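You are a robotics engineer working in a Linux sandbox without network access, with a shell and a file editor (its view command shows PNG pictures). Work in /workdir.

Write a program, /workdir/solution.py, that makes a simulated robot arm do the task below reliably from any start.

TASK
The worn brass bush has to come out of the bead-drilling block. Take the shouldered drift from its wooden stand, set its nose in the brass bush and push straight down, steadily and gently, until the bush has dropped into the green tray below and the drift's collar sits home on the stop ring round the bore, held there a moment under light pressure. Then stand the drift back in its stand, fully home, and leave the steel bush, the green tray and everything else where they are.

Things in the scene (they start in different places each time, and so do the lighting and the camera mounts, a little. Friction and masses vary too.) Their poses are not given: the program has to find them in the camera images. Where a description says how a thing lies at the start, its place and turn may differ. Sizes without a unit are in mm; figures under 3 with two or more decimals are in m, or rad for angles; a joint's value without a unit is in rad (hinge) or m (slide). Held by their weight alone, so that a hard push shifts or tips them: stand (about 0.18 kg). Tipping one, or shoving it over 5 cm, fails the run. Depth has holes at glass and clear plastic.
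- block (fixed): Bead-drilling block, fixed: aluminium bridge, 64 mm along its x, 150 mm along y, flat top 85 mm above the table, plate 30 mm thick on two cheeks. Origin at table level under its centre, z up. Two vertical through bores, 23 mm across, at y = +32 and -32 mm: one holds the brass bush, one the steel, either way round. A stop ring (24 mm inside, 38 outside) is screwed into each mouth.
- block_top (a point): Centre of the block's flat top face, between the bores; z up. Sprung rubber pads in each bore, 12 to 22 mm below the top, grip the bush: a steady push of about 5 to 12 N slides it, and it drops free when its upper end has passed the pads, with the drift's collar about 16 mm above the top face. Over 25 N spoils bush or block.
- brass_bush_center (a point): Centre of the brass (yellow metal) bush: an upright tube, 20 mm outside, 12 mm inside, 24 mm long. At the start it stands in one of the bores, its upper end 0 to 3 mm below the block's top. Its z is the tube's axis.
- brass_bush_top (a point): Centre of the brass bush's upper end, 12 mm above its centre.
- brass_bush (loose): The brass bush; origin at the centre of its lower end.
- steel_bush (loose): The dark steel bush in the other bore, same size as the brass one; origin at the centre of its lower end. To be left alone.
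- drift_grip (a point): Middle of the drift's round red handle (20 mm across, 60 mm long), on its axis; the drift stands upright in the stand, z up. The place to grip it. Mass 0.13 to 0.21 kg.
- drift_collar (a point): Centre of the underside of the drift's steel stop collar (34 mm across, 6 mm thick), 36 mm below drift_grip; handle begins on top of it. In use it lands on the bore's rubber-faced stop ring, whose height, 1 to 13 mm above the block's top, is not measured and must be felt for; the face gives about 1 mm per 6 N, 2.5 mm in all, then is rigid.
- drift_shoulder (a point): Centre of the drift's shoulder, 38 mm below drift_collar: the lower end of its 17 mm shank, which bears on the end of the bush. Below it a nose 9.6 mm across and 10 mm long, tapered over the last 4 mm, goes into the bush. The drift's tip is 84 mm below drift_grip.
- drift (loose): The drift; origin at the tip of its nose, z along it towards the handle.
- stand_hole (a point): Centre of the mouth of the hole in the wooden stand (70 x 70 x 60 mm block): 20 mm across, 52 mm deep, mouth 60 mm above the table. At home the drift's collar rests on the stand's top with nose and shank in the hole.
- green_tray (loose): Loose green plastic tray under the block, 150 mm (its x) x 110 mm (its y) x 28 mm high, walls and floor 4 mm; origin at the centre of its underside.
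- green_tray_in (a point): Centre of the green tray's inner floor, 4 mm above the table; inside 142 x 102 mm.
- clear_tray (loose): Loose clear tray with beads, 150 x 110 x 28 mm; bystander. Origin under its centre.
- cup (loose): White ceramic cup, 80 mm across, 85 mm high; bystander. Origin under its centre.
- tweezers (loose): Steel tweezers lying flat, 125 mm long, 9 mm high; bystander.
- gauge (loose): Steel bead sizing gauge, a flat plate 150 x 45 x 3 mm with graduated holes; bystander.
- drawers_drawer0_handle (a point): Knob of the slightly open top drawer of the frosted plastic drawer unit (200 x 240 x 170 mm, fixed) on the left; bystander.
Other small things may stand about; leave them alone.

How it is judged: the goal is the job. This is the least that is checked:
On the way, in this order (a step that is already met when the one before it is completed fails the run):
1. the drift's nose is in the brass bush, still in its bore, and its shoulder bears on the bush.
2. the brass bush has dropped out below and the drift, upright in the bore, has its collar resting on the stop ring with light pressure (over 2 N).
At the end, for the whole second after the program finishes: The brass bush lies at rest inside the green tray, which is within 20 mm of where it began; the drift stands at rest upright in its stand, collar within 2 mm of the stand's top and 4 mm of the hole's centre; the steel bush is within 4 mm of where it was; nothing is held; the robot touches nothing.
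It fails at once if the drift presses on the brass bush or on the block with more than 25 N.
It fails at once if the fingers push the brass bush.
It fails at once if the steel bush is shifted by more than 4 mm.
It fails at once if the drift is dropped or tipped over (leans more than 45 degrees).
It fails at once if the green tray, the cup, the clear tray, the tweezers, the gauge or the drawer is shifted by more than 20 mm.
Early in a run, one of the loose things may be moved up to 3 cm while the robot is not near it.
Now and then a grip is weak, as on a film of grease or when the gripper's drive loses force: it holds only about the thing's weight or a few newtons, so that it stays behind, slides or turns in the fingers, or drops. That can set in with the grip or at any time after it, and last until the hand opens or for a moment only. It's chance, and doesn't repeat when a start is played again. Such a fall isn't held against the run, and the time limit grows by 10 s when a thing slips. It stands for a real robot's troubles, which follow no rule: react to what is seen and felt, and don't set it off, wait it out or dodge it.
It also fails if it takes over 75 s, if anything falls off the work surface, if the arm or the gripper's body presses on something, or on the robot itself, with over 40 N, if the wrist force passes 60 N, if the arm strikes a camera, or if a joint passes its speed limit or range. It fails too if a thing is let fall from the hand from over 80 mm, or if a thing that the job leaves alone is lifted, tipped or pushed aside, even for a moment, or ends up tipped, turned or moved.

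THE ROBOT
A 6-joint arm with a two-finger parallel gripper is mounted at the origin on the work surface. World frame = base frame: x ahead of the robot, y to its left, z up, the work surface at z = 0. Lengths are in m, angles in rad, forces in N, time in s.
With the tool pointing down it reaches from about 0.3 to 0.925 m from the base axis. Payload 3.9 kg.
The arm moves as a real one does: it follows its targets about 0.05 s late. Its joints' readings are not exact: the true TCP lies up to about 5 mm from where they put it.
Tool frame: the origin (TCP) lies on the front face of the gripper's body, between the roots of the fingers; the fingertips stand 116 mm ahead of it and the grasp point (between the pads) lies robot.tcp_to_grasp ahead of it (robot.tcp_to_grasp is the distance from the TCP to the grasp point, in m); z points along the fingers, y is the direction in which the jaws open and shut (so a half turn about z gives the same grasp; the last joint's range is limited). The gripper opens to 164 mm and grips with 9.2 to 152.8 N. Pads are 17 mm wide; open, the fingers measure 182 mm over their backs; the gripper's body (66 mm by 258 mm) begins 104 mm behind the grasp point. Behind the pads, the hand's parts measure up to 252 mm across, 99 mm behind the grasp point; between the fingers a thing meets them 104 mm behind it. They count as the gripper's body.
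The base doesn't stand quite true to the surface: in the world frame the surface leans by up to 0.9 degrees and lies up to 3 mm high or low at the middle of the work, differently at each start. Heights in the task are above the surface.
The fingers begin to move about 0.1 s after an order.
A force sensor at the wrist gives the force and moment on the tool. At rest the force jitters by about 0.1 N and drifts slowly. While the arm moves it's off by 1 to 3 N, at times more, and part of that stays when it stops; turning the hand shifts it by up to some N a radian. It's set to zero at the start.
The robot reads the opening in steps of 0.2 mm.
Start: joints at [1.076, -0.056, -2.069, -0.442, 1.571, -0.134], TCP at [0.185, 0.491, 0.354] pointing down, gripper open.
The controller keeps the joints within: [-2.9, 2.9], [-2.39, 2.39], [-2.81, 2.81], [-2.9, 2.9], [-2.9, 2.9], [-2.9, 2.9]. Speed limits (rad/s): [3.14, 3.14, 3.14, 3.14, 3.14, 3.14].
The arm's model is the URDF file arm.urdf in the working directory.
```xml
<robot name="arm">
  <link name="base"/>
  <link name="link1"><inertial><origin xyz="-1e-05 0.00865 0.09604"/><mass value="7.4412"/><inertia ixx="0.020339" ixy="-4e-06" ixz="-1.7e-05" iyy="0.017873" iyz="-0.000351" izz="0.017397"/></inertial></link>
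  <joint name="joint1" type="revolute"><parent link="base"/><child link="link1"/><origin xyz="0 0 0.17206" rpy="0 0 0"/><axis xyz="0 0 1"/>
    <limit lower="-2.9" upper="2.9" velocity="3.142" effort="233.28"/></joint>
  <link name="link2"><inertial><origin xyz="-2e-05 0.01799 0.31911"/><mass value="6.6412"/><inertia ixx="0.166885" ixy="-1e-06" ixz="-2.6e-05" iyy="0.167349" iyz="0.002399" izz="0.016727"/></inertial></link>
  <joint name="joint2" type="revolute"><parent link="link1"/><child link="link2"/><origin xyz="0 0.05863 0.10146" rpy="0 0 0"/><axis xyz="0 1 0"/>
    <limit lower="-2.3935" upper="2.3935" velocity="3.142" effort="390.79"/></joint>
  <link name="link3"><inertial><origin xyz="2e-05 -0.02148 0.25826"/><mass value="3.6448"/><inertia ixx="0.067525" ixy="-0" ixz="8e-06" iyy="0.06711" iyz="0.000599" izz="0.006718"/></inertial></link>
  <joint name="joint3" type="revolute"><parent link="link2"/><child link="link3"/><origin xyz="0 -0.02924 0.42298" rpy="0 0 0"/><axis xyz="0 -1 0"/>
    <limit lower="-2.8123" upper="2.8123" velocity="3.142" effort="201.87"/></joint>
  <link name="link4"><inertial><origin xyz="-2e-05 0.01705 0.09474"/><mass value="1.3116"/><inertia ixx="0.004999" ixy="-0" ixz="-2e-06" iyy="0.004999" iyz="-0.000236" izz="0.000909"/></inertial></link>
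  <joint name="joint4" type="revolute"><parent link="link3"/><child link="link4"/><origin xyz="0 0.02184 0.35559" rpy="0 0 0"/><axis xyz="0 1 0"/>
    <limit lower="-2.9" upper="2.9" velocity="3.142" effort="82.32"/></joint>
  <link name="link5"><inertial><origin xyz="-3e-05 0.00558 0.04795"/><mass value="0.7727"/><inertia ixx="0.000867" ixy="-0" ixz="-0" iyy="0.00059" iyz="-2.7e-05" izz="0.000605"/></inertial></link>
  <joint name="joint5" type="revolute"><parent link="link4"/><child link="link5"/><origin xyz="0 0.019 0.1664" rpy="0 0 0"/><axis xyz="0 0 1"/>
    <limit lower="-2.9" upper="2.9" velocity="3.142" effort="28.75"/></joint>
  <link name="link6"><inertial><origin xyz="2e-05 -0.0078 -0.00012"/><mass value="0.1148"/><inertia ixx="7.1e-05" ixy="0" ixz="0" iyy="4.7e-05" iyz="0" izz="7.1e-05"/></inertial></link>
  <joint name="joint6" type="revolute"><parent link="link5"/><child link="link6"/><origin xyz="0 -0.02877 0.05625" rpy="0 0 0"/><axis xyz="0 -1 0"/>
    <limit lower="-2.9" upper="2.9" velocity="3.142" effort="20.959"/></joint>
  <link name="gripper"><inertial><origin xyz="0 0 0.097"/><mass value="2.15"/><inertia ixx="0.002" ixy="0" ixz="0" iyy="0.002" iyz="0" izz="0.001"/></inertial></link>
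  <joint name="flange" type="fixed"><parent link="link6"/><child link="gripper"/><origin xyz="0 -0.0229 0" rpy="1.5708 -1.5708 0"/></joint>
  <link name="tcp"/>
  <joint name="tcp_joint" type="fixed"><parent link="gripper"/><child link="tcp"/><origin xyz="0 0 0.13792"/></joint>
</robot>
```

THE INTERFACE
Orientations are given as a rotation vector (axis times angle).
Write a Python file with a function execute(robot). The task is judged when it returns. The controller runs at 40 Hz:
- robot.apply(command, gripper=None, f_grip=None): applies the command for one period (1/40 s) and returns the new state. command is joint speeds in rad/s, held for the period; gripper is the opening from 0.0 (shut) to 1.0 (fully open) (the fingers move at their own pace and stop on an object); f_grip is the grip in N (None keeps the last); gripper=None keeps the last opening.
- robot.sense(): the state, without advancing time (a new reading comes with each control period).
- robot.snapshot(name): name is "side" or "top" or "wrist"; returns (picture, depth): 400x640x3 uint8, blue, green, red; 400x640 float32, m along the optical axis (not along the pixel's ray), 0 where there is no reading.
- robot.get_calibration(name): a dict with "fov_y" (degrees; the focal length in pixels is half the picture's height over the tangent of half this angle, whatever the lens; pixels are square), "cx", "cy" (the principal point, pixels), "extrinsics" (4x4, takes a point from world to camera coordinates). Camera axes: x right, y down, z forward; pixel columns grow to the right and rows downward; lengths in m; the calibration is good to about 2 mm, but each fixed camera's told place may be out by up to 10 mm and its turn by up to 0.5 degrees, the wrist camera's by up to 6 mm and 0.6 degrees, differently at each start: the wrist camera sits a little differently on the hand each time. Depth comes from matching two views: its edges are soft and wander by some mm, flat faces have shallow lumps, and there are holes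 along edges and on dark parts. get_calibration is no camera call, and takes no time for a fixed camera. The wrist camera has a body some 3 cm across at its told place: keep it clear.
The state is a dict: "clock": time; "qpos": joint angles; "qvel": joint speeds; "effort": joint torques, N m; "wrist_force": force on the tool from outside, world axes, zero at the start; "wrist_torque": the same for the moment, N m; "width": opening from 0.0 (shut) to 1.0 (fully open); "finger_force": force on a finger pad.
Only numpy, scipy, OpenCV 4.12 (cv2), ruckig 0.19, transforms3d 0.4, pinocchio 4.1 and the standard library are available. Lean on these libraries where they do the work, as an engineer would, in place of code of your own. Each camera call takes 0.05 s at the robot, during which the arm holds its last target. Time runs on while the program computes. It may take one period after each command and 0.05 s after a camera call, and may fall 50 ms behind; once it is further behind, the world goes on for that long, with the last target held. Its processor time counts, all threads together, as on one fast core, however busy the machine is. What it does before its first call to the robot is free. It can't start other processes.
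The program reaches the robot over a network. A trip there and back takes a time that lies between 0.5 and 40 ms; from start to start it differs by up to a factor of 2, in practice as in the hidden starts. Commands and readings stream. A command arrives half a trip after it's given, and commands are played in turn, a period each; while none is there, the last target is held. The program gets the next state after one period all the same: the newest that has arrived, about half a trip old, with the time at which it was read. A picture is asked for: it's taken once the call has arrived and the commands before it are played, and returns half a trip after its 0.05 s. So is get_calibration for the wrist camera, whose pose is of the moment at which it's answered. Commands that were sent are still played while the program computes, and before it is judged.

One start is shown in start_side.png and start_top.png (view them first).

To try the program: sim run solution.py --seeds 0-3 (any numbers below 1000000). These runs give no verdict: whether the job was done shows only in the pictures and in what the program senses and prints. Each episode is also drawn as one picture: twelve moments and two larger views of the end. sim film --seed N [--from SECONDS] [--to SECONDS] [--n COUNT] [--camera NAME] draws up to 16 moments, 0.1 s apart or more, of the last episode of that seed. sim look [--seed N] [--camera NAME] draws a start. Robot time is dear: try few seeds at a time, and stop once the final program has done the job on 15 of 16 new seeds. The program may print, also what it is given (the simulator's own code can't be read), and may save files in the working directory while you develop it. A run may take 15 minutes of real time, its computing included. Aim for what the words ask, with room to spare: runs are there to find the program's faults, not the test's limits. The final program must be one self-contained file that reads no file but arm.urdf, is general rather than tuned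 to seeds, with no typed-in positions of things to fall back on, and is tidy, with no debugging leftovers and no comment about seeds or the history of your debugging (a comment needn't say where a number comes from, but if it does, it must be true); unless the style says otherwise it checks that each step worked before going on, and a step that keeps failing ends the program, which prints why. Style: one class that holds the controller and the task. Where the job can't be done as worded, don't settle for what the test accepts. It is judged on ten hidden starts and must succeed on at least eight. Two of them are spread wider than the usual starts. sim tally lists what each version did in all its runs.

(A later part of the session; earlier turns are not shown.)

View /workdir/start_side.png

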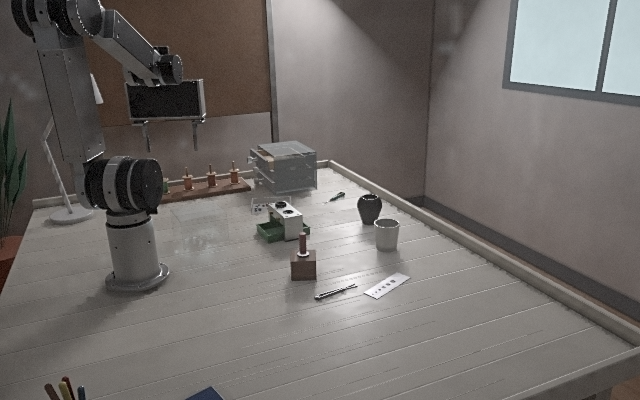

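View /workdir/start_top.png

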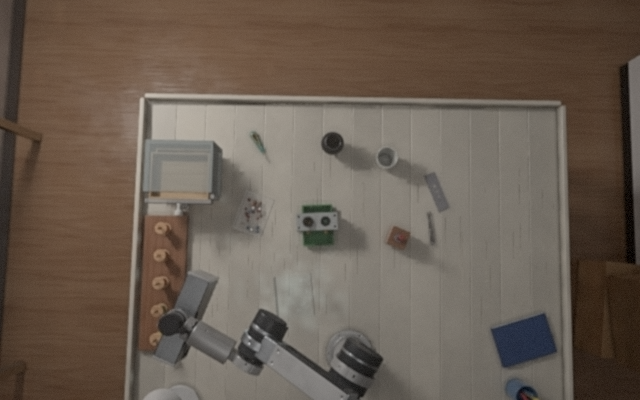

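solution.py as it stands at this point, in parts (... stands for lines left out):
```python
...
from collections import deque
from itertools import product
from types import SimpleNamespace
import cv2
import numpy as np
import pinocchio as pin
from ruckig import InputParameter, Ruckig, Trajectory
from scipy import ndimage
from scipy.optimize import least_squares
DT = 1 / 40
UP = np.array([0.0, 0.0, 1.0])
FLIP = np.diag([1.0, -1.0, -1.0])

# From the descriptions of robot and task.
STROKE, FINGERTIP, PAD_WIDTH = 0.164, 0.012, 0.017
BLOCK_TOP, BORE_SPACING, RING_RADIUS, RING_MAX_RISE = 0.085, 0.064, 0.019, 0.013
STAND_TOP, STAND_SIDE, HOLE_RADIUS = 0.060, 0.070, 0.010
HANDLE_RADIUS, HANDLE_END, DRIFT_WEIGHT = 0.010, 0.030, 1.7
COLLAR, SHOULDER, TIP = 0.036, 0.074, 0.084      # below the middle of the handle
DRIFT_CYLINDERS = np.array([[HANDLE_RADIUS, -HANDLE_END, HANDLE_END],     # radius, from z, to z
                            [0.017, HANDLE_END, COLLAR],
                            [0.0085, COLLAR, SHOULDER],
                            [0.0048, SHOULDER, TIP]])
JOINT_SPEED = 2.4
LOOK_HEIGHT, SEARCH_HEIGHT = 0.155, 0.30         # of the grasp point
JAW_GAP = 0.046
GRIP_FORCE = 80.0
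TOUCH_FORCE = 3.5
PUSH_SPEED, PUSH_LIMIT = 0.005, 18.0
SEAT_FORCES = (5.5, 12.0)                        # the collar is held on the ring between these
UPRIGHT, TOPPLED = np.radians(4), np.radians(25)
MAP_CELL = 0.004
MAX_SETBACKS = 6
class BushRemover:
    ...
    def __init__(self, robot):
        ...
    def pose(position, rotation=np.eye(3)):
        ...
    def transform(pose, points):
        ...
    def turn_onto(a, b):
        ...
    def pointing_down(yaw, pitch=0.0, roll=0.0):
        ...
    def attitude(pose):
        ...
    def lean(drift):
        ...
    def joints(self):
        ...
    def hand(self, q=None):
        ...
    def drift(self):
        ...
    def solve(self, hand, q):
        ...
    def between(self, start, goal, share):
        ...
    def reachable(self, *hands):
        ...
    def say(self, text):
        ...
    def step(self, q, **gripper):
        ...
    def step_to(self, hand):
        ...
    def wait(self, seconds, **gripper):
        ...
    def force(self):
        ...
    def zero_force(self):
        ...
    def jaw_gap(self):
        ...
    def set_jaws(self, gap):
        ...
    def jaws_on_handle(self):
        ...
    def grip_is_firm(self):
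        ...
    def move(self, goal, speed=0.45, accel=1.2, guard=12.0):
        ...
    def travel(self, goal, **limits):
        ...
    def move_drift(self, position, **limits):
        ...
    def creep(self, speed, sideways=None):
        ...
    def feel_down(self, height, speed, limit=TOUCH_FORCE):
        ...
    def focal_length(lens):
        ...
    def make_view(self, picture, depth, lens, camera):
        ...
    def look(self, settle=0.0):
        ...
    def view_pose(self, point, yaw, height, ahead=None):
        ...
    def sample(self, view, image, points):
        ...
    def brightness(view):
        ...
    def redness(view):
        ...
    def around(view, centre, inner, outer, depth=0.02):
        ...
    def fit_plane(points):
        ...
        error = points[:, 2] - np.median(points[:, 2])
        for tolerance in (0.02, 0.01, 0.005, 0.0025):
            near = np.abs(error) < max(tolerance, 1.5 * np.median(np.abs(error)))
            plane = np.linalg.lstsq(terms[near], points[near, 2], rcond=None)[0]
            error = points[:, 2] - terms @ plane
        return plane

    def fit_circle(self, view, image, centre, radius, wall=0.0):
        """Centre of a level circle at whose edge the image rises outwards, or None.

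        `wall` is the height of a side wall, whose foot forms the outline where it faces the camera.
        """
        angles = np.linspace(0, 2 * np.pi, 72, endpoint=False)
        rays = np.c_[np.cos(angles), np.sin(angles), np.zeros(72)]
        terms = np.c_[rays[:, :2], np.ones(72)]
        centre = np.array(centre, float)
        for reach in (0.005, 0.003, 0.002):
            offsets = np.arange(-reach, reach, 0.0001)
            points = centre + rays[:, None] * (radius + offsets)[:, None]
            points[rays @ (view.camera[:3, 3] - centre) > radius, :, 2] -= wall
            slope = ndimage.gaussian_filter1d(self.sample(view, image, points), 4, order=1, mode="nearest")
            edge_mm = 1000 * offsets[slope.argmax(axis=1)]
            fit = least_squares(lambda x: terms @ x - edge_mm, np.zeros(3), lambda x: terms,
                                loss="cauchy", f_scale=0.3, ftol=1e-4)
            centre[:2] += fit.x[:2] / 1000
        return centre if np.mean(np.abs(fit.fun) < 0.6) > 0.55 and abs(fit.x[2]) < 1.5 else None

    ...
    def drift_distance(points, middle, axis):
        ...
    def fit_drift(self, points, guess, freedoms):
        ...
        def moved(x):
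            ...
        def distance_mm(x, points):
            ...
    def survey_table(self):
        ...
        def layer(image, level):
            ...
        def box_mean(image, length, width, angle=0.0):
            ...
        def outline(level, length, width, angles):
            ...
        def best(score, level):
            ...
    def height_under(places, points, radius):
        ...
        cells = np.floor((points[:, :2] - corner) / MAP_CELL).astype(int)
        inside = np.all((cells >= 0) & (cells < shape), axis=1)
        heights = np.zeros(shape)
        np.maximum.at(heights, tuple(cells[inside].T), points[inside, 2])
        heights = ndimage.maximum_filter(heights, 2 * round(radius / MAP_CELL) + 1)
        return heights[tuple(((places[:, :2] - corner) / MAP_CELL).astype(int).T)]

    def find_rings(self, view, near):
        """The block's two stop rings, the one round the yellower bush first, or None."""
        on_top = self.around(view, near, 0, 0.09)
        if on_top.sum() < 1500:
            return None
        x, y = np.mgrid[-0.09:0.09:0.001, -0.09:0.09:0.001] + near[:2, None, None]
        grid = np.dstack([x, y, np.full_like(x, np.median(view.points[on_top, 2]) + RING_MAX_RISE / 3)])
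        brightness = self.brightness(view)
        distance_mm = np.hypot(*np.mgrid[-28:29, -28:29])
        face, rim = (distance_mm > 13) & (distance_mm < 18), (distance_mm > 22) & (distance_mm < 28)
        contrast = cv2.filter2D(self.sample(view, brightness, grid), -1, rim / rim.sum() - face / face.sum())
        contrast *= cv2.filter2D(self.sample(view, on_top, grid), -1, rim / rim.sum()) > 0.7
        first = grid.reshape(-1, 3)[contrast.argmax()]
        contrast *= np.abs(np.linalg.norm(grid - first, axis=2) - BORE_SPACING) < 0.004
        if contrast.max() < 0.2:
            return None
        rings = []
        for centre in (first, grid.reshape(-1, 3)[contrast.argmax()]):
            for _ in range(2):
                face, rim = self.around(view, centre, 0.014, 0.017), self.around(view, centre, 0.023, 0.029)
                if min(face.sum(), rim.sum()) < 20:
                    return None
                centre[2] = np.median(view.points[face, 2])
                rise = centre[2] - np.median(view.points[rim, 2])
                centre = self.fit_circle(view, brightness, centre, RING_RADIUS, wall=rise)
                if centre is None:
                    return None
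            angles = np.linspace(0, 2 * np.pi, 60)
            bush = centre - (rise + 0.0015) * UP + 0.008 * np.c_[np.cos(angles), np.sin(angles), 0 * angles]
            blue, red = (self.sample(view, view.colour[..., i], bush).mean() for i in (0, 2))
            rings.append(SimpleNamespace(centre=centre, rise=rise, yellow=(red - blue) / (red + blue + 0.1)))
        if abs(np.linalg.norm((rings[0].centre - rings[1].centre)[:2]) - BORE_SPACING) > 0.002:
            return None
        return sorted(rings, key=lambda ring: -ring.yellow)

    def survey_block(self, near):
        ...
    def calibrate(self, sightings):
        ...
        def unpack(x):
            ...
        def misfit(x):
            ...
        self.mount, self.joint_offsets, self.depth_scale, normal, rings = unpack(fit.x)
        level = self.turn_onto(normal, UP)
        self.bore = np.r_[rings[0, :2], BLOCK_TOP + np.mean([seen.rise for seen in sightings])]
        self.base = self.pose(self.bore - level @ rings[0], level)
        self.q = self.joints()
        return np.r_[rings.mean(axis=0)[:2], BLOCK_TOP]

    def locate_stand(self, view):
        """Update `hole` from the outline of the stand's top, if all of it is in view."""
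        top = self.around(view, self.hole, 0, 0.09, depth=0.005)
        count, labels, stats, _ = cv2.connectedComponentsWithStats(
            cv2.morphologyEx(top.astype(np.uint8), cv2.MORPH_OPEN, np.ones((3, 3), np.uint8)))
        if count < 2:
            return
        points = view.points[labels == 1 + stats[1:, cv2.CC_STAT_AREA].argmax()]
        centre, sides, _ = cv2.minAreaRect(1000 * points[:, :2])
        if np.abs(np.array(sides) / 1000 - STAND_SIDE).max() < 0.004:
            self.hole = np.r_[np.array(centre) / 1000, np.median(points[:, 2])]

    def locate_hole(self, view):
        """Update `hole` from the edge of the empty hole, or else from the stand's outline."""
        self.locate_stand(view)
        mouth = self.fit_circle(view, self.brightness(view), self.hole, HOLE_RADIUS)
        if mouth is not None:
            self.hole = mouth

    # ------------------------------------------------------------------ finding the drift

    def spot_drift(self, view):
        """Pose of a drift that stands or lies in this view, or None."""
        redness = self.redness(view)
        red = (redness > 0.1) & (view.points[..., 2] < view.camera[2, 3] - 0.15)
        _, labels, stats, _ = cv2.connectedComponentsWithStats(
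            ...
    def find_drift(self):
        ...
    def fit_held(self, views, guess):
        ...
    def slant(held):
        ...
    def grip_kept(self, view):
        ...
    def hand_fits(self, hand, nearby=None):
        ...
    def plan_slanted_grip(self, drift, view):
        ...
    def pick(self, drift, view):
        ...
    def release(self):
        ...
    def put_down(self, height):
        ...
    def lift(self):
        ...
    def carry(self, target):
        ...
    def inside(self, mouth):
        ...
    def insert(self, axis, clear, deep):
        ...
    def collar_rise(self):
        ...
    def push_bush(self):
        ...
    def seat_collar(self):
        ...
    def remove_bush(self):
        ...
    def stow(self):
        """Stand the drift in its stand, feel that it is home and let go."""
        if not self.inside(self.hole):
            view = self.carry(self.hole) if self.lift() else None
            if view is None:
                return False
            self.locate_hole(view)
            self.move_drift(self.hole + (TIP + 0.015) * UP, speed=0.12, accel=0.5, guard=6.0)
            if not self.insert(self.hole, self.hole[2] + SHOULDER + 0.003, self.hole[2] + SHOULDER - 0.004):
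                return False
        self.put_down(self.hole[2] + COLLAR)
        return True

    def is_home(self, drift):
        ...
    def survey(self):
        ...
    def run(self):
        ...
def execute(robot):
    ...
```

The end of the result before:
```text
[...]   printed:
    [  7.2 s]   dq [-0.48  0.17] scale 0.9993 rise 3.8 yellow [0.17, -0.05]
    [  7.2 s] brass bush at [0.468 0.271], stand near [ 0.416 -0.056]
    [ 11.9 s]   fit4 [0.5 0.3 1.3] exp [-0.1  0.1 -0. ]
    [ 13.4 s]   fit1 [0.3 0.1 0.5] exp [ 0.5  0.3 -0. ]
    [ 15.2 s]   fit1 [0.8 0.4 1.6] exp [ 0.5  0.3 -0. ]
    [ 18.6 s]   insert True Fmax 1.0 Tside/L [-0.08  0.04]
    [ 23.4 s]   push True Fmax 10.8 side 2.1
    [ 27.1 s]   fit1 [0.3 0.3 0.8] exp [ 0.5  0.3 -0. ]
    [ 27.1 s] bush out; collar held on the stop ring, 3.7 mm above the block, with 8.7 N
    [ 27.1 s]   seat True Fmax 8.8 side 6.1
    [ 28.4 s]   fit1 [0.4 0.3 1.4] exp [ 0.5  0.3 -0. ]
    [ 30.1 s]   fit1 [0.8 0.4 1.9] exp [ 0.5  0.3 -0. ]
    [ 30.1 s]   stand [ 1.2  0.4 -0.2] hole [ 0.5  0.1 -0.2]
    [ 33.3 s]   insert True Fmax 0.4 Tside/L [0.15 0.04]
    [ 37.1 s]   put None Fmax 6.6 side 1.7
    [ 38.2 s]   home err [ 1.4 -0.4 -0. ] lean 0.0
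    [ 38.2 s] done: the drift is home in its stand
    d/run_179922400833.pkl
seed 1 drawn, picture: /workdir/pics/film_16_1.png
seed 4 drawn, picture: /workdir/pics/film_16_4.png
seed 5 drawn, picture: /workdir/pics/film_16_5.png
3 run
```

```bash
cd /workdir; cat > ld.py <<'E'
import pickle,glob,numpy as np,time,cv2
from solution import *
np.set_printoptions(precision=2,suppress=True,linewidth=200)
def load(f):
    D=pickle.load(open(f,'rb'));b=BushRemover.__new__(BushRemover);b.yaw=D['yaw'];b.hole=D['hole'];b.bore=D['bore'];b.scenery=D['scenery'];b.base=D['base'];b.carry_height=D['carry']
    V=[]
    for t,p,d,l,c,m in D['shots']:
        p=cv2.imdecode(p,1);v=b.make_view(p,d.astype(np.float32)/2e4,l,c);v.t=t;v.im=p;v.mount=m;V.append(v)
    return b,V,D
E
cat > o3.py <<'E'
from ld import *
rows=[]
for f in sorted(glob.glob('d/run_*')):
    b,V,D=load(f);r=[]
    for v in V[5:]:
        h=v.camera@np.linalg.inv(v.mount)
        if np.linalg.norm(h[:2,3]-b.hole[:2])<.1 and h[2,3]>.14:
            x,y=np.mgrid[.05:-.05:-.00025,.05:-.05:-.00025];g=np.dstack([x,y,0*x])+b.hole
            im=np.dstack([b.sample(v,v.im[...,i],g) for i in range(3)]).astype(np.uint8).copy();cv2.circle(im,(200,200),40,(0,255,0),1);cv2.putText(im,'%.1f'%v.t,(5,20),0,.6,(255,255,255));r.append(im)
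    rows.append(np.hstack(r[-4:]))
cv2.imwrite('m.png',np.vstack(rows))
E
python3 o3.py
```

View /workdir/m.png

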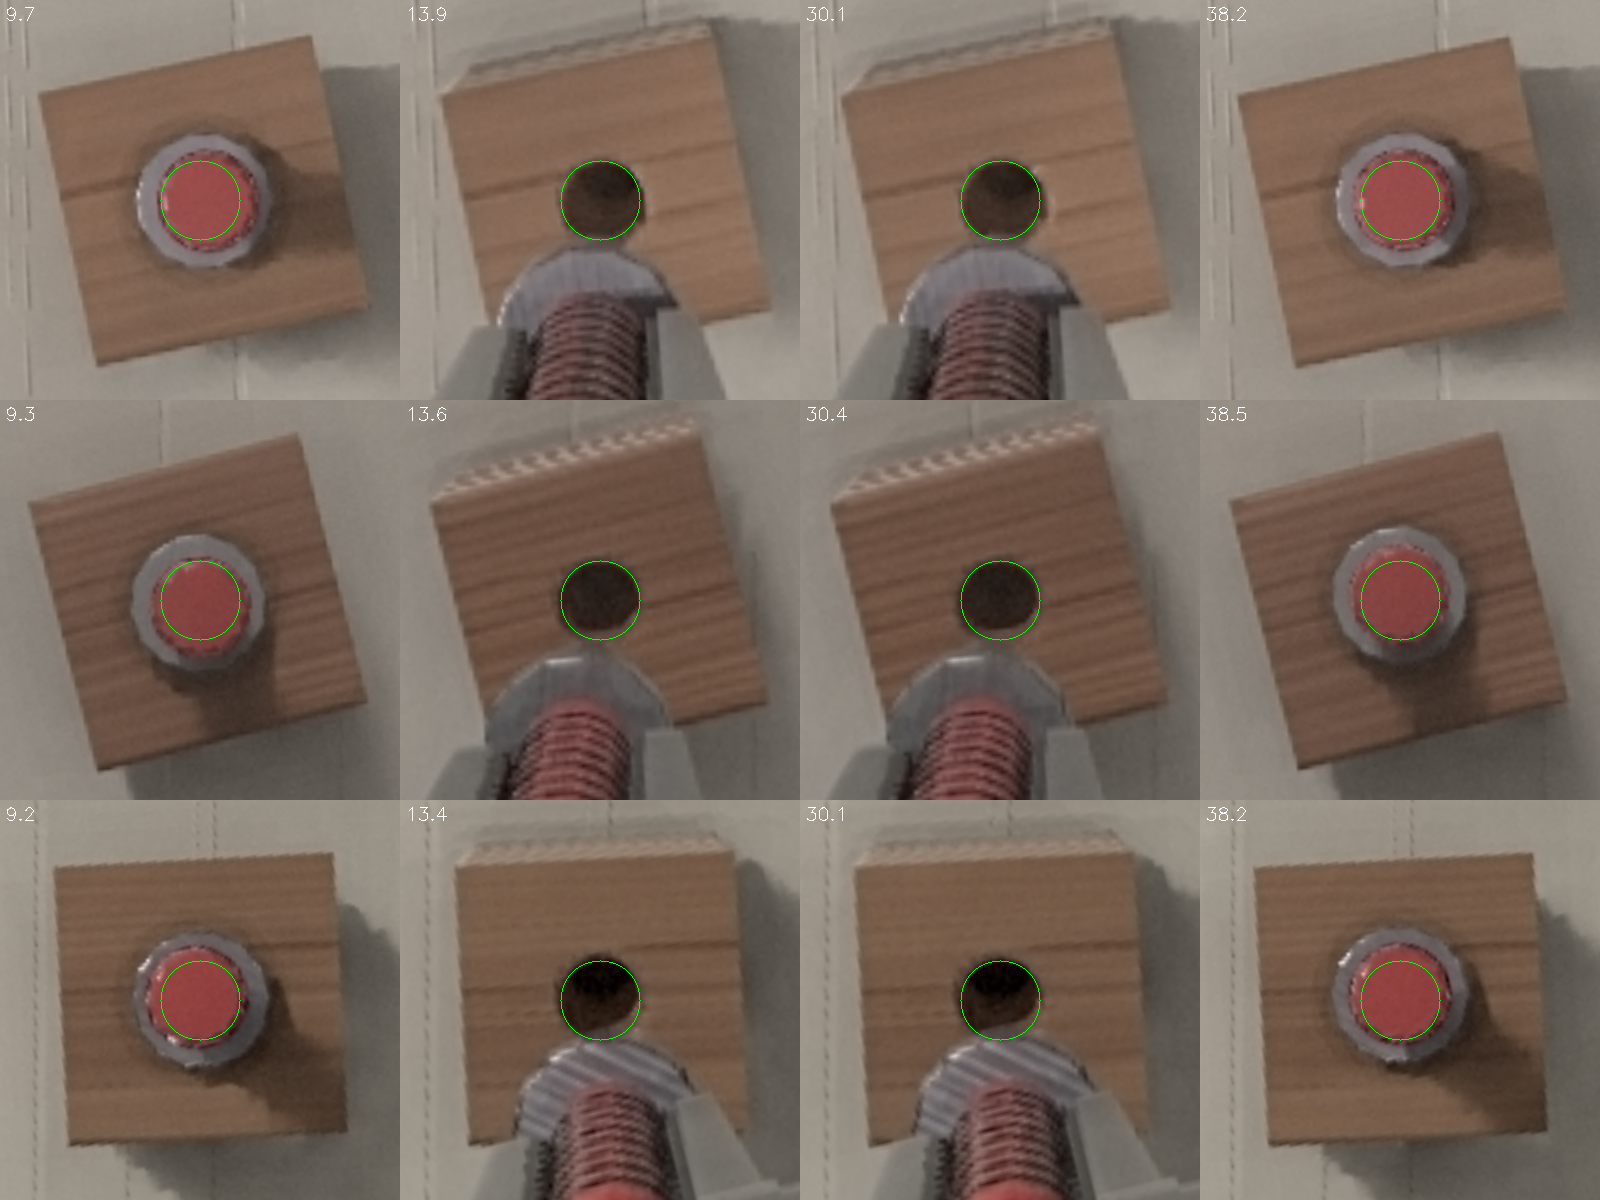

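```bash
cd /workdir; python3 - <<'E'
s=open('solution.py').read()
s=s.replace('''radius, wall=0.0):''','''radius, wall=0.0, arc=np.pi):''')
s=s.replace('''faces the camera.
        """
        angles = np.linspace(0, 2 * np.pi, 72, endpoint=False)
''','''faces the camera.
        Only the edge within `arc` of the side towards the camera is used.
        """
        towards = view.camera[:3, 3] - centre
        angles = np.arctan2(towards[1], towards[0]) + np.linspace(-arc, arc, 72)
''')
s=s.replace("points[rays @ (view.camera[:3, 3] - centre) > radius, :, 2] -= wall","points[rays @ towards > radius, :, 2] -= wall")
s=s.replace("self.hole, HOLE_RADIUS)","self.hole, HOLE_RADIUS, arc=np.radians(110))").replace("from the edge of the empty hole","from the near edge of the empty hole")
open('solution.py','w').write(s)
E
cat > o4.py <<'E'
from ld import *
for f in sorted(glob.glob('d/run_*')):
    b,V,D=load(f);H=b.hole.copy();print(f)
    for v in V[5:]:
        h=v.camera@np.linalg.inv(v.mount)
        if np.linalg.norm(h[:2,3]-H[:2])<.1 and h[2,3]>.14:
            b.hole=H.copy();b.locate_stand(v);print('%.1f'%v.t,'stand',(b.hole-H)*1e3,end=' ')
            if h[2,3]>.18:
                for a in (90,100,110,120):
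                    m=b.fit_circle(v,b.brightness(v),b.hole,.01,arc=np.radians(a));print(a,None if m is None else (m-H)[:2]*1e3,end=' ')
            else:
                x,y=np.mgrid[-.06:.06:.00025,-.06:.06:.00025];g=np.dstack([x,y,0*x])+H;c=v.colour;w=b.sample(v,c[...,2]-c[...,0],g)>.15
                n,l,st,_=cv2.connectedComponentsWithStats(w.astype(np.uint8));k=ndimage.binary_fill_holes(l==1+st[1:,4].argmax());print('colour',x[k].mean()*1e3,y[k].mean()*1e3,k.sum()**.5/4,end='')
            print()
E
python3 o4.py
```

```text
d/run_179922399778.pkl
9.7 stand [-0.1  -0.89  0.11] colour -0.0065383254021267635 -0.519614976206391 69.04753797203779
13.9 stand [-0.6  -0.48 -0.12] 90 [-0.58 -0.87] 100 [-0.63 -0.89] 110 [-0.72 -0.91] 120 [-0.69 -0.87] 
30.1 stand [-0.74 -0.99 -0.14] 90 [-0.71 -0.9 ] 100 [-0.94 -0.89] 110 [-0.98 -0.88] 120 [-1.03 -0.87] 
38.2 stand [-0.02 -0.    0.03] colour -0.41409698886472557 -0.18548461487777199 68.86808041465945
d/run_179922400648.pkl
9.3 stand [-0.61  0.27  0.07] colour 2.167880320671889 1.56499809123879 57.22215480039178
13.6 stand [-0.55  0.56 -0.13] 90 [-0.67  0.37] 100 [-0.63  0.39] 110 [-0.6  0.4] 120 [-0.68  0.41] 
30.4 stand [-1.42  0.23 -0.27] 90 [-0.28  0.56] 100 [-0.2   0.58] 110 [-0.18  0.6 ] 120 [-0.2   0.64] 
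38.5 stand [0.07 0.04 0.03] colour 2.2531088082901594 1.6122001535214001 57.0690371392404
d/run_179922400833.pkl
9.2 stand [0.51 0.12 0.17] colour 0.6235602544266841 0.30355324579151644 68.74818179413911
13.4 stand [2.28 0.14 0.11] 90 [ 1.8  -0.47] 100 [ 1.6  -0.44] 110 [0.5  0.02] 120 [0.04 0.22] 
30.1 stand [ 1.76  0.43 -0.03] 90 [ 0.1  -0.13] 100 [-0.46  0.08] 110 [-0.45  0.07] 120 [-0.17  0.1 ] 
38.2 stand [ 0.   -0.    0.03] colour 0.5423156698770072 0.2881772422813242 68.78090214587186
```

```bash
cd /workdir; python3 - <<'E'
import re
s=open('solution.py').read()
s=s.replace('''radius, wall=0.0, arc=np.pi):''','''radius, wall=0.0):''')
s=s.replace('''        Only the edge within `arc` of the side towards the camera is used.
''','').replace("angles = np.arctan2(towards[1], towards[0]) + np.linspace(-arc, arc, 72)","angles = np.linspace(0, 2 * np.pi, 72, endpoint=False)")
a=s.index("    def locate_stand");b=s.index("    # ------------------------------------------------------------------ finding the drift")
s=s[:a]+'''    def locate_stand(self, view, tolerance=0.0):
        """Update `hole` if the whole top of the stand is in view and is further off than the tolerance."""
        top = self.around(view, self.hole, 0, 0.1, depth=0.005)
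        count, labels, stats, _ = cv2.connectedComponentsWithStats(
            cv2.morphologyEx(top.astype(np.uint8), cv2.MORPH_OPEN, np.ones((3, 3), np.uint8)))
        for label in 1 + np.argsort(-stats[1:, cv2.CC_STAT_AREA])[:3]:
            points = view.points[labels == label]
            centre, sides, _ = cv2.minAreaRect(1000 * points[:, :2])
            if np.abs(np.array(sides) / 1000 - STAND_SIDE).max() < 0.005:
                mouth = np.r_[np.array(centre) / 1000, np.median(points[:, 2])]
                if np.linalg.norm(mouth - self.hole) > tolerance:
                    self.hole = mouth
                return

'''.replace("count, labels","_, labels")+s[b:]
s=s.replace("            self.locate_hole(view)\n","            # Seen past the drift, the stand is measured less well than it was from right above.\n            self.locate_stand(view, tolerance=0.0025 if abs(self.slant(self.held)) < TOPPLED else 0.0)\n")
s=s.replace("STAND_TOP, STAND_SIDE, HOLE_RADIUS = 0.060, 0.070, 0.010","STAND_TOP, STAND_SIDE = 0.060, 0.070")
open('solution.py','w').write(s)
s=open('hook.py').read()
a=s.index("    def locate_hole");b=s.index("    def find_rings")
s=s[:a]+'''    def locate_stand(s,v,tolerance=0):
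        h=s.hole.copy(); super().locate_stand(v); h1=s.hole.copy(); s.hole=h; super().locate_stand(v,tolerance); s.say('  stand %s'%(np.round((h1-h)*1e3,1)))
'''+s[b:]
open('hook.py','w').write(s)
E
cat solution.py hook.py > dev.py; sim run dev.py --seeds 6-13 | grep -v drawn
```

```text
seed 6: ran (40.68 s, 1.02 s of it while the program computed)
  peaks (forces smoothed over 0.04 s; joint_speed as a share of its limit): {'wrist_N': 9.6, 'joint_speed': 0.75}
  printed:
    [  8.0 s]   dq [-0.49  0.19] scale 1.0014 rise 1.7 yellow [0.15, -0.06]
    [  8.0 s] brass bush at [0.62  0.102], stand near [ 0.561 -0.154]
    [  9.9 s]   stand [2.9 1.7 0.1]
    [ 12.6 s]   fit4 [-0.3  0.   0.6] exp [-0.1  0.  -0. ]
    [ 19.2 s]   insert True Fmax 0.5 Tside/L [0.04 0.04]
    [ 24.1 s]   push True Fmax 12.2 side 2.2
    [ 28.3 s] bush out; collar held on the stop ring, 0.8 mm above the block, with 6.6 N
    [ 28.3 s]   seat True Fmax 6.6 side 2.4
    [ 31.3 s]   stand [ 0.2 -1.1 -0.2]
    [ 34.6 s]   insert True Fmax 1.1 Tside/L [ 0.05 -0.03]
    [ 38.3 s]   put None Fmax 7.0 side 1.7
    [ 39.4 s]   stand [-0.2 -0.6  0. ]
    [ 39.4 s]   home err [ 1.3  0.3 -0. ] lean 0.0
    [ 39.4 s] done: the drift is home in its stand
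    d/run_179922417193.pkl
seed 7: ran (43.66 s, 1.34 s of it while the program computed)
  peaks (forces smoothed over 0.04 s; joint_speed as a share of its limit): {'wrist_N': 9.11, 'joint_speed': 0.7}
  printed:
    [  7.7 s]   dq [-0.51  0.17] scale 1.0040 rise 10.8 yellow [0.18, -0.07]
    [  7.7 s] brass bush at [0.556 0.203], stand near [ 0.582 -0.07 ]
    [  9.5 s]   stand [-7.1 -2.6 -0. ]
    [ 12.2 s]   fit4 [-0.6  0.1  0.6] exp [-0.1  0.  -0. ]
    [ 12.2 s] the grip has gone weak
    [ 14.7 s]   stand [ 0.3 -0.5  0.1]
    [ 17.4 s]   fit4 [-0.5  0.1  0.2] exp [-0.1  0.1 -0. ]
    [ 24.1 s]   insert True Fmax 0.5 Tside/L [-0.04 -0.04]
    [ 28.9 s]   push True Fmax 11.8 side 2.7
    [ 31.3 s] bush out; collar held on the stop ring, 10.0 mm above the block, with 6.3 N
    [ 31.3 s]   seat True Fmax 6.4 side 3.4
    [ 34.2 s]   stand [ 0.2 -1.1 -0.1]
    [ 37.5 s]   insert True Fmax 0.5 Tside/L [0.04 0.04]
    [ 41.2 s]   put None Fmax 4.7 side 1.6
    [ 42.3 s]   stand [-0.3  0.8  0. ]
    [ 42.3 s]   home err [ 1.1 -0.7 -0.2] lean 0.0
    [ 42.3 s] done: the drift is home in its stand
    d/run_179922418036.pkl
seed 8: ran (43.61 s, 1.06 s of it while the program computed)
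  peaks (forces smoothed over 0.04 s; joint_speed as a share of its limit): {'wrist_N': 8.48, 'joint_speed': 0.72}
  printed:
    [  7.6 s]   dq [-0.5   0.17] scale 0.9998 rise 12.8 yellow [0.22, -0.06]
    [  7.6 s] brass bush at [0.509 0.134], stand near [ 0.536 -0.213]
    [  9.4 s]   stand [-0.2 -2.4 -0.1]
    [ 12.1 s]   fit4 [-0.1  0.1  0.6] exp [-0.1  0.1 -0. ]
    [ 12.1 s] the grip has gone weak
    [ 14.6 s]   stand [ 0.1 -0.1  0. ]
    [ 17.3 s]   fit4 [-0.2  0.1  0.6] exp [-0.1  0.  -0. ]
    [ 24.0 s]   insert True Fmax 0.3 Tside/L [0.03 0.  ]
    [ 28.9 s]   push True Fmax 10.2 side 1.5
    [ 31.1 s] bush out; collar held on the stop ring, 11.7 mm above the block, with 6.3 N
    [ 31.1 s]   seat True Fmax 6.3 side 2.9
    [ 34.0 s]   stand [-0.3  0.  -0.2]
    [ 37.3 s]   insert True Fmax 0.7 Tside/L [ 0.01 -0.01]
    [ 41.1 s]   put None Fmax 6.9 side 1.9
    [ 42.2 s]   stand [ 0.1 -0.1 -0. ]
    [ 42.2 s]   home err [ 0.5 -0.2 -0.2] lean 0.0
    [ 42.2 s] done: the drift is home in its stand
    d/run_179922417867.pkl
seed 9: ran (39.01 s, 1.07 s of it while the program computed)
  peaks (forces smoothed over 0.04 s; joint_speed as a share of its limit): {'wrist_N': 8.97, 'joint_speed': 0.74}
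  printed:
    [  8.1 s]   dq [-0.49  0.17] scale 0.9999 rise 10.2 yellow [0.11, -0.05]
    [  8.1 s] brass bush at [0.604 0.055], stand near [ 0.586 -0.248]
    [  9.8 s]   stand [-1.   0.3 -0. ]
    [ 12.5 s]   fit4 [-0.7 -0.2  0.2] exp [-0.1 -0.1 -0. ]
    [ 19.1 s]   insert True Fmax 0.8 Tside/L [0.02 0.02]
    [ 24.0 s]   push True Fmax 11.3 side 2.3
    [ 26.5 s] bush out; collar held on the stop ring, 9.3 mm above the block, with 6.5 N
    [ 26.5 s]   seat True Fmax 6.5 side 3.1
    [ 29.5 s]   stand [ 0.9 -0.4 -0.3]
    [ 32.8 s]   insert True Fmax 0.2 Tside/L [0.01 0.01]
    [ 36.5 s]   put None Fmax 6.9 side 1.6
    [ 37.6 s]   stand [-0.1  0.2 -0. ]
    [ 37.6 s]   home err [ 1.3 -0.6 -0.1] lean 0.0
    [ 37.6 s] done: the drift is home in its stand
    d/run_179922417345.pkl
seed 10: ran (41.06 s, 0.93 s of it while the program computed)
  peaks (forces smoothed over 0.04 s; joint_speed as a share of its limit): {'wrist_N': 8.09, 'joint_speed': 0.71}
  printed:
    [  7.9 s]   dq [-0.52  0.16] scale 1.0014 rise 2.5 yellow [0.15, -0.06]
    [  7.9 s] brass bush at [ 0.621 -0.054], stand near [ 0.605 -0.303]
    [  9.5 s]   stand [-5.   1.5 -0.1]
    [ 12.2 s]   fit4 [-0.6  0.2 -0.1] exp [-0.1 -0.  -0. ]
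    [ 13.9 s]   WEAK True 25.1
    [ 14.0 s]   WEAK False 80.1
    [ 15.6 s]   fit5 [-0.5  7.7 -0.4] exp [-0.6  0.2 -0. ]
    [ 15.6 s] the drift slid 7.5 mm and turned 0.4 degrees in the fingers
    [ 19.9 s]   insert True Fmax 0.8 Tside/L [ 0.01 -0.01]
    [ 24.7 s]   push True Fmax 10.2 side 2.4
    [ 28.7 s] bush out; collar held on the stop ring, 2.0 mm above the block, with 6.6 N
    [ 28.7 s]   seat True Fmax 6.7 side 4.3
    [ 31.6 s]   stand [-0.1 -0.4 -0.4]
    [ 34.8 s]   insert True Fmax 0.7 Tside/L [-0.03 -0.04]
    [ 38.6 s]   put None Fmax 6.1 side 1.8
    [ 39.7 s]   stand [-0.2 -0.6 -0.1]
    [ 39.7 s]   home err [1.2 0.1 0.1] lean 0.0
    [ 39.7 s] done: the drift is home in its stand
    d/run_179922423834.pkl
seed 11: ran (44.51 s, 0.85 s of it while the program computed)
  peaks (forces smoothed over 0.04 s; joint_speed as a share of its limit): {'wrist_N': 8.74, 'joint_speed': 0.75}
  printed:
    [  7.4 s]   dq [-0.49  0.22] scale 0.9995 rise 5.0 yellow [0.18, -0.06]
    [  7.4 s] brass bush at [0.434 0.253], stand near [ 0.455 -0.017]
    [  9.3 s]   stand [-0.2 -3.7  0.3]
    [ 12.0 s]   fit4 [0.2 0.2 0.7] exp [-0.1  0.1 -0. ]
    [ 12.0 s] the grip has gone weak
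    [ 14.4 s]   stand [ 0.2  0.  -0. ]
    [ 17.1 s]   fit4 [-0.   0.3  0.7] exp [-0.2  0.1 -0. ]
    [ 23.7 s]   insert True Fmax 0.4 Tside/L [-0.01 -0.01]
    [ 28.5 s]   push True Fmax 11.1 side 2.8
    [ 32.1 s] bush out; collar held on the stop ring, 3.9 mm above the block, with 6.2 N
    [ 32.1 s]   seat True Fmax 6.3 side 3.0
    [ 35.1 s]   stand [-0.8 -0.2 -0.2]
    [ 38.3 s]   insert True Fmax 0.4 Tside/L [0.02 0.  ]
    [ 42.1 s]   put None Fmax 7.6 side 2.1
    [ 43.1 s]   stand [-0.6 -0.   0. ]
    [ 43.1 s]   home err [ 1.2 -0.1 -0.2] lean 0.0
    [ 43.1 s] done: the drift is home in its stand
    d/run_179922424635.pkl
seed 12: ran (38.65 s, 0.9 s of it while the program computed)
  peaks (forces smoothed over 0.04 s; joint_speed as a share of its limit): {'wrist_N': 8.89, 'joint_speed': 0.62}
  printed:
    [  7.4 s]   dq [-0.54  0.18] scale 1.0019 rise 10.1 yellow [0.21, -0.06]
    [  7.4 s] brass bush at [0.525 0.219], stand near [ 0.6   -0.098]
    [  9.3 s]   stand [ 4.2 -0.8  0.3]
    [ 11.9 s]   fit4 [0.5 0.4 0.7] exp [-0.1 -0.  -0. ]
    [ 18.6 s]   insert True Fmax 0.4 Tside/L [ 0.06 -0.02]
    [ 23.6 s]   push True Fmax 11.1 side 2.4
    [ 26.2 s] bush out; collar held on the stop ring, 8.9 mm above the block, with 6.5 N
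    [ 26.2 s]   seat True Fmax 6.5 side 3.0
    [ 29.1 s]   stand [ 0.4 -0.5 -0.2]
    [ 32.4 s]   insert True Fmax 0.7 Tside/L [-0.01  0.09]
    [ 36.2 s]   put None Fmax 6.1 side 1.9
    [ 37.3 s]   stand [-0.1 -0.   0. ]
    [ 37.3 s]   home err [ 0.3 -0.3 -0.2] lean 0.0
    [ 37.3 s] done: the drift is home in its stand
    d/run_179922424928.pkl
seed 13: ran (39.55 s, 1.25 s of it while the program computed)
  peaks (forces smoothed over 0.04 s; joint_speed as a share of its limit): {'wrist_N': 9.01, 'joint_speed': 0.72}
  printed:
    [  8.0 s]   dq [-0.52  0.17] scale 0.9985 rise 6.5 yellow [0.14, -0.04]
    [  8.0 s] brass bush at [0.551 0.054], stand near [ 0.456 -0.194]
    [  9.8 s]   stand [-0.5 -2.6  0.1]
    [ 12.4 s]   fit4 [-0.2  0.2  0.3] exp [-0.1  0.1 -0. ]
    [ 19.0 s]   insert True Fmax 0.4 Tside/L [ 0.02 -0.01]
    [ 23.9 s]   push True Fmax 10.9 side 2.6
    [ 27.2 s] bush out; collar held on the stop ring, 5.5 mm above the block, with 6.4 N
    [ 27.2 s]   seat True Fmax 6.5 side 3.2
    [ 30.0 s]   stand [-0.1 -0.  -0.2]
    [ 33.3 s]   insert True Fmax 0.4 Tside/L [-0.02 -0.02]
    [ 37.1 s]   put None Fmax 5.8 side 2.0
    [ 38.1 s]   stand [-0.4  0.2 -0. ]
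    [ 38.1 s]   home err [ 0.9 -0.5 -0.2] lean 0.0
    [ 38.1 s] done: the drift is home in its stand
    d/run_179922427143.pkl
8 run
```

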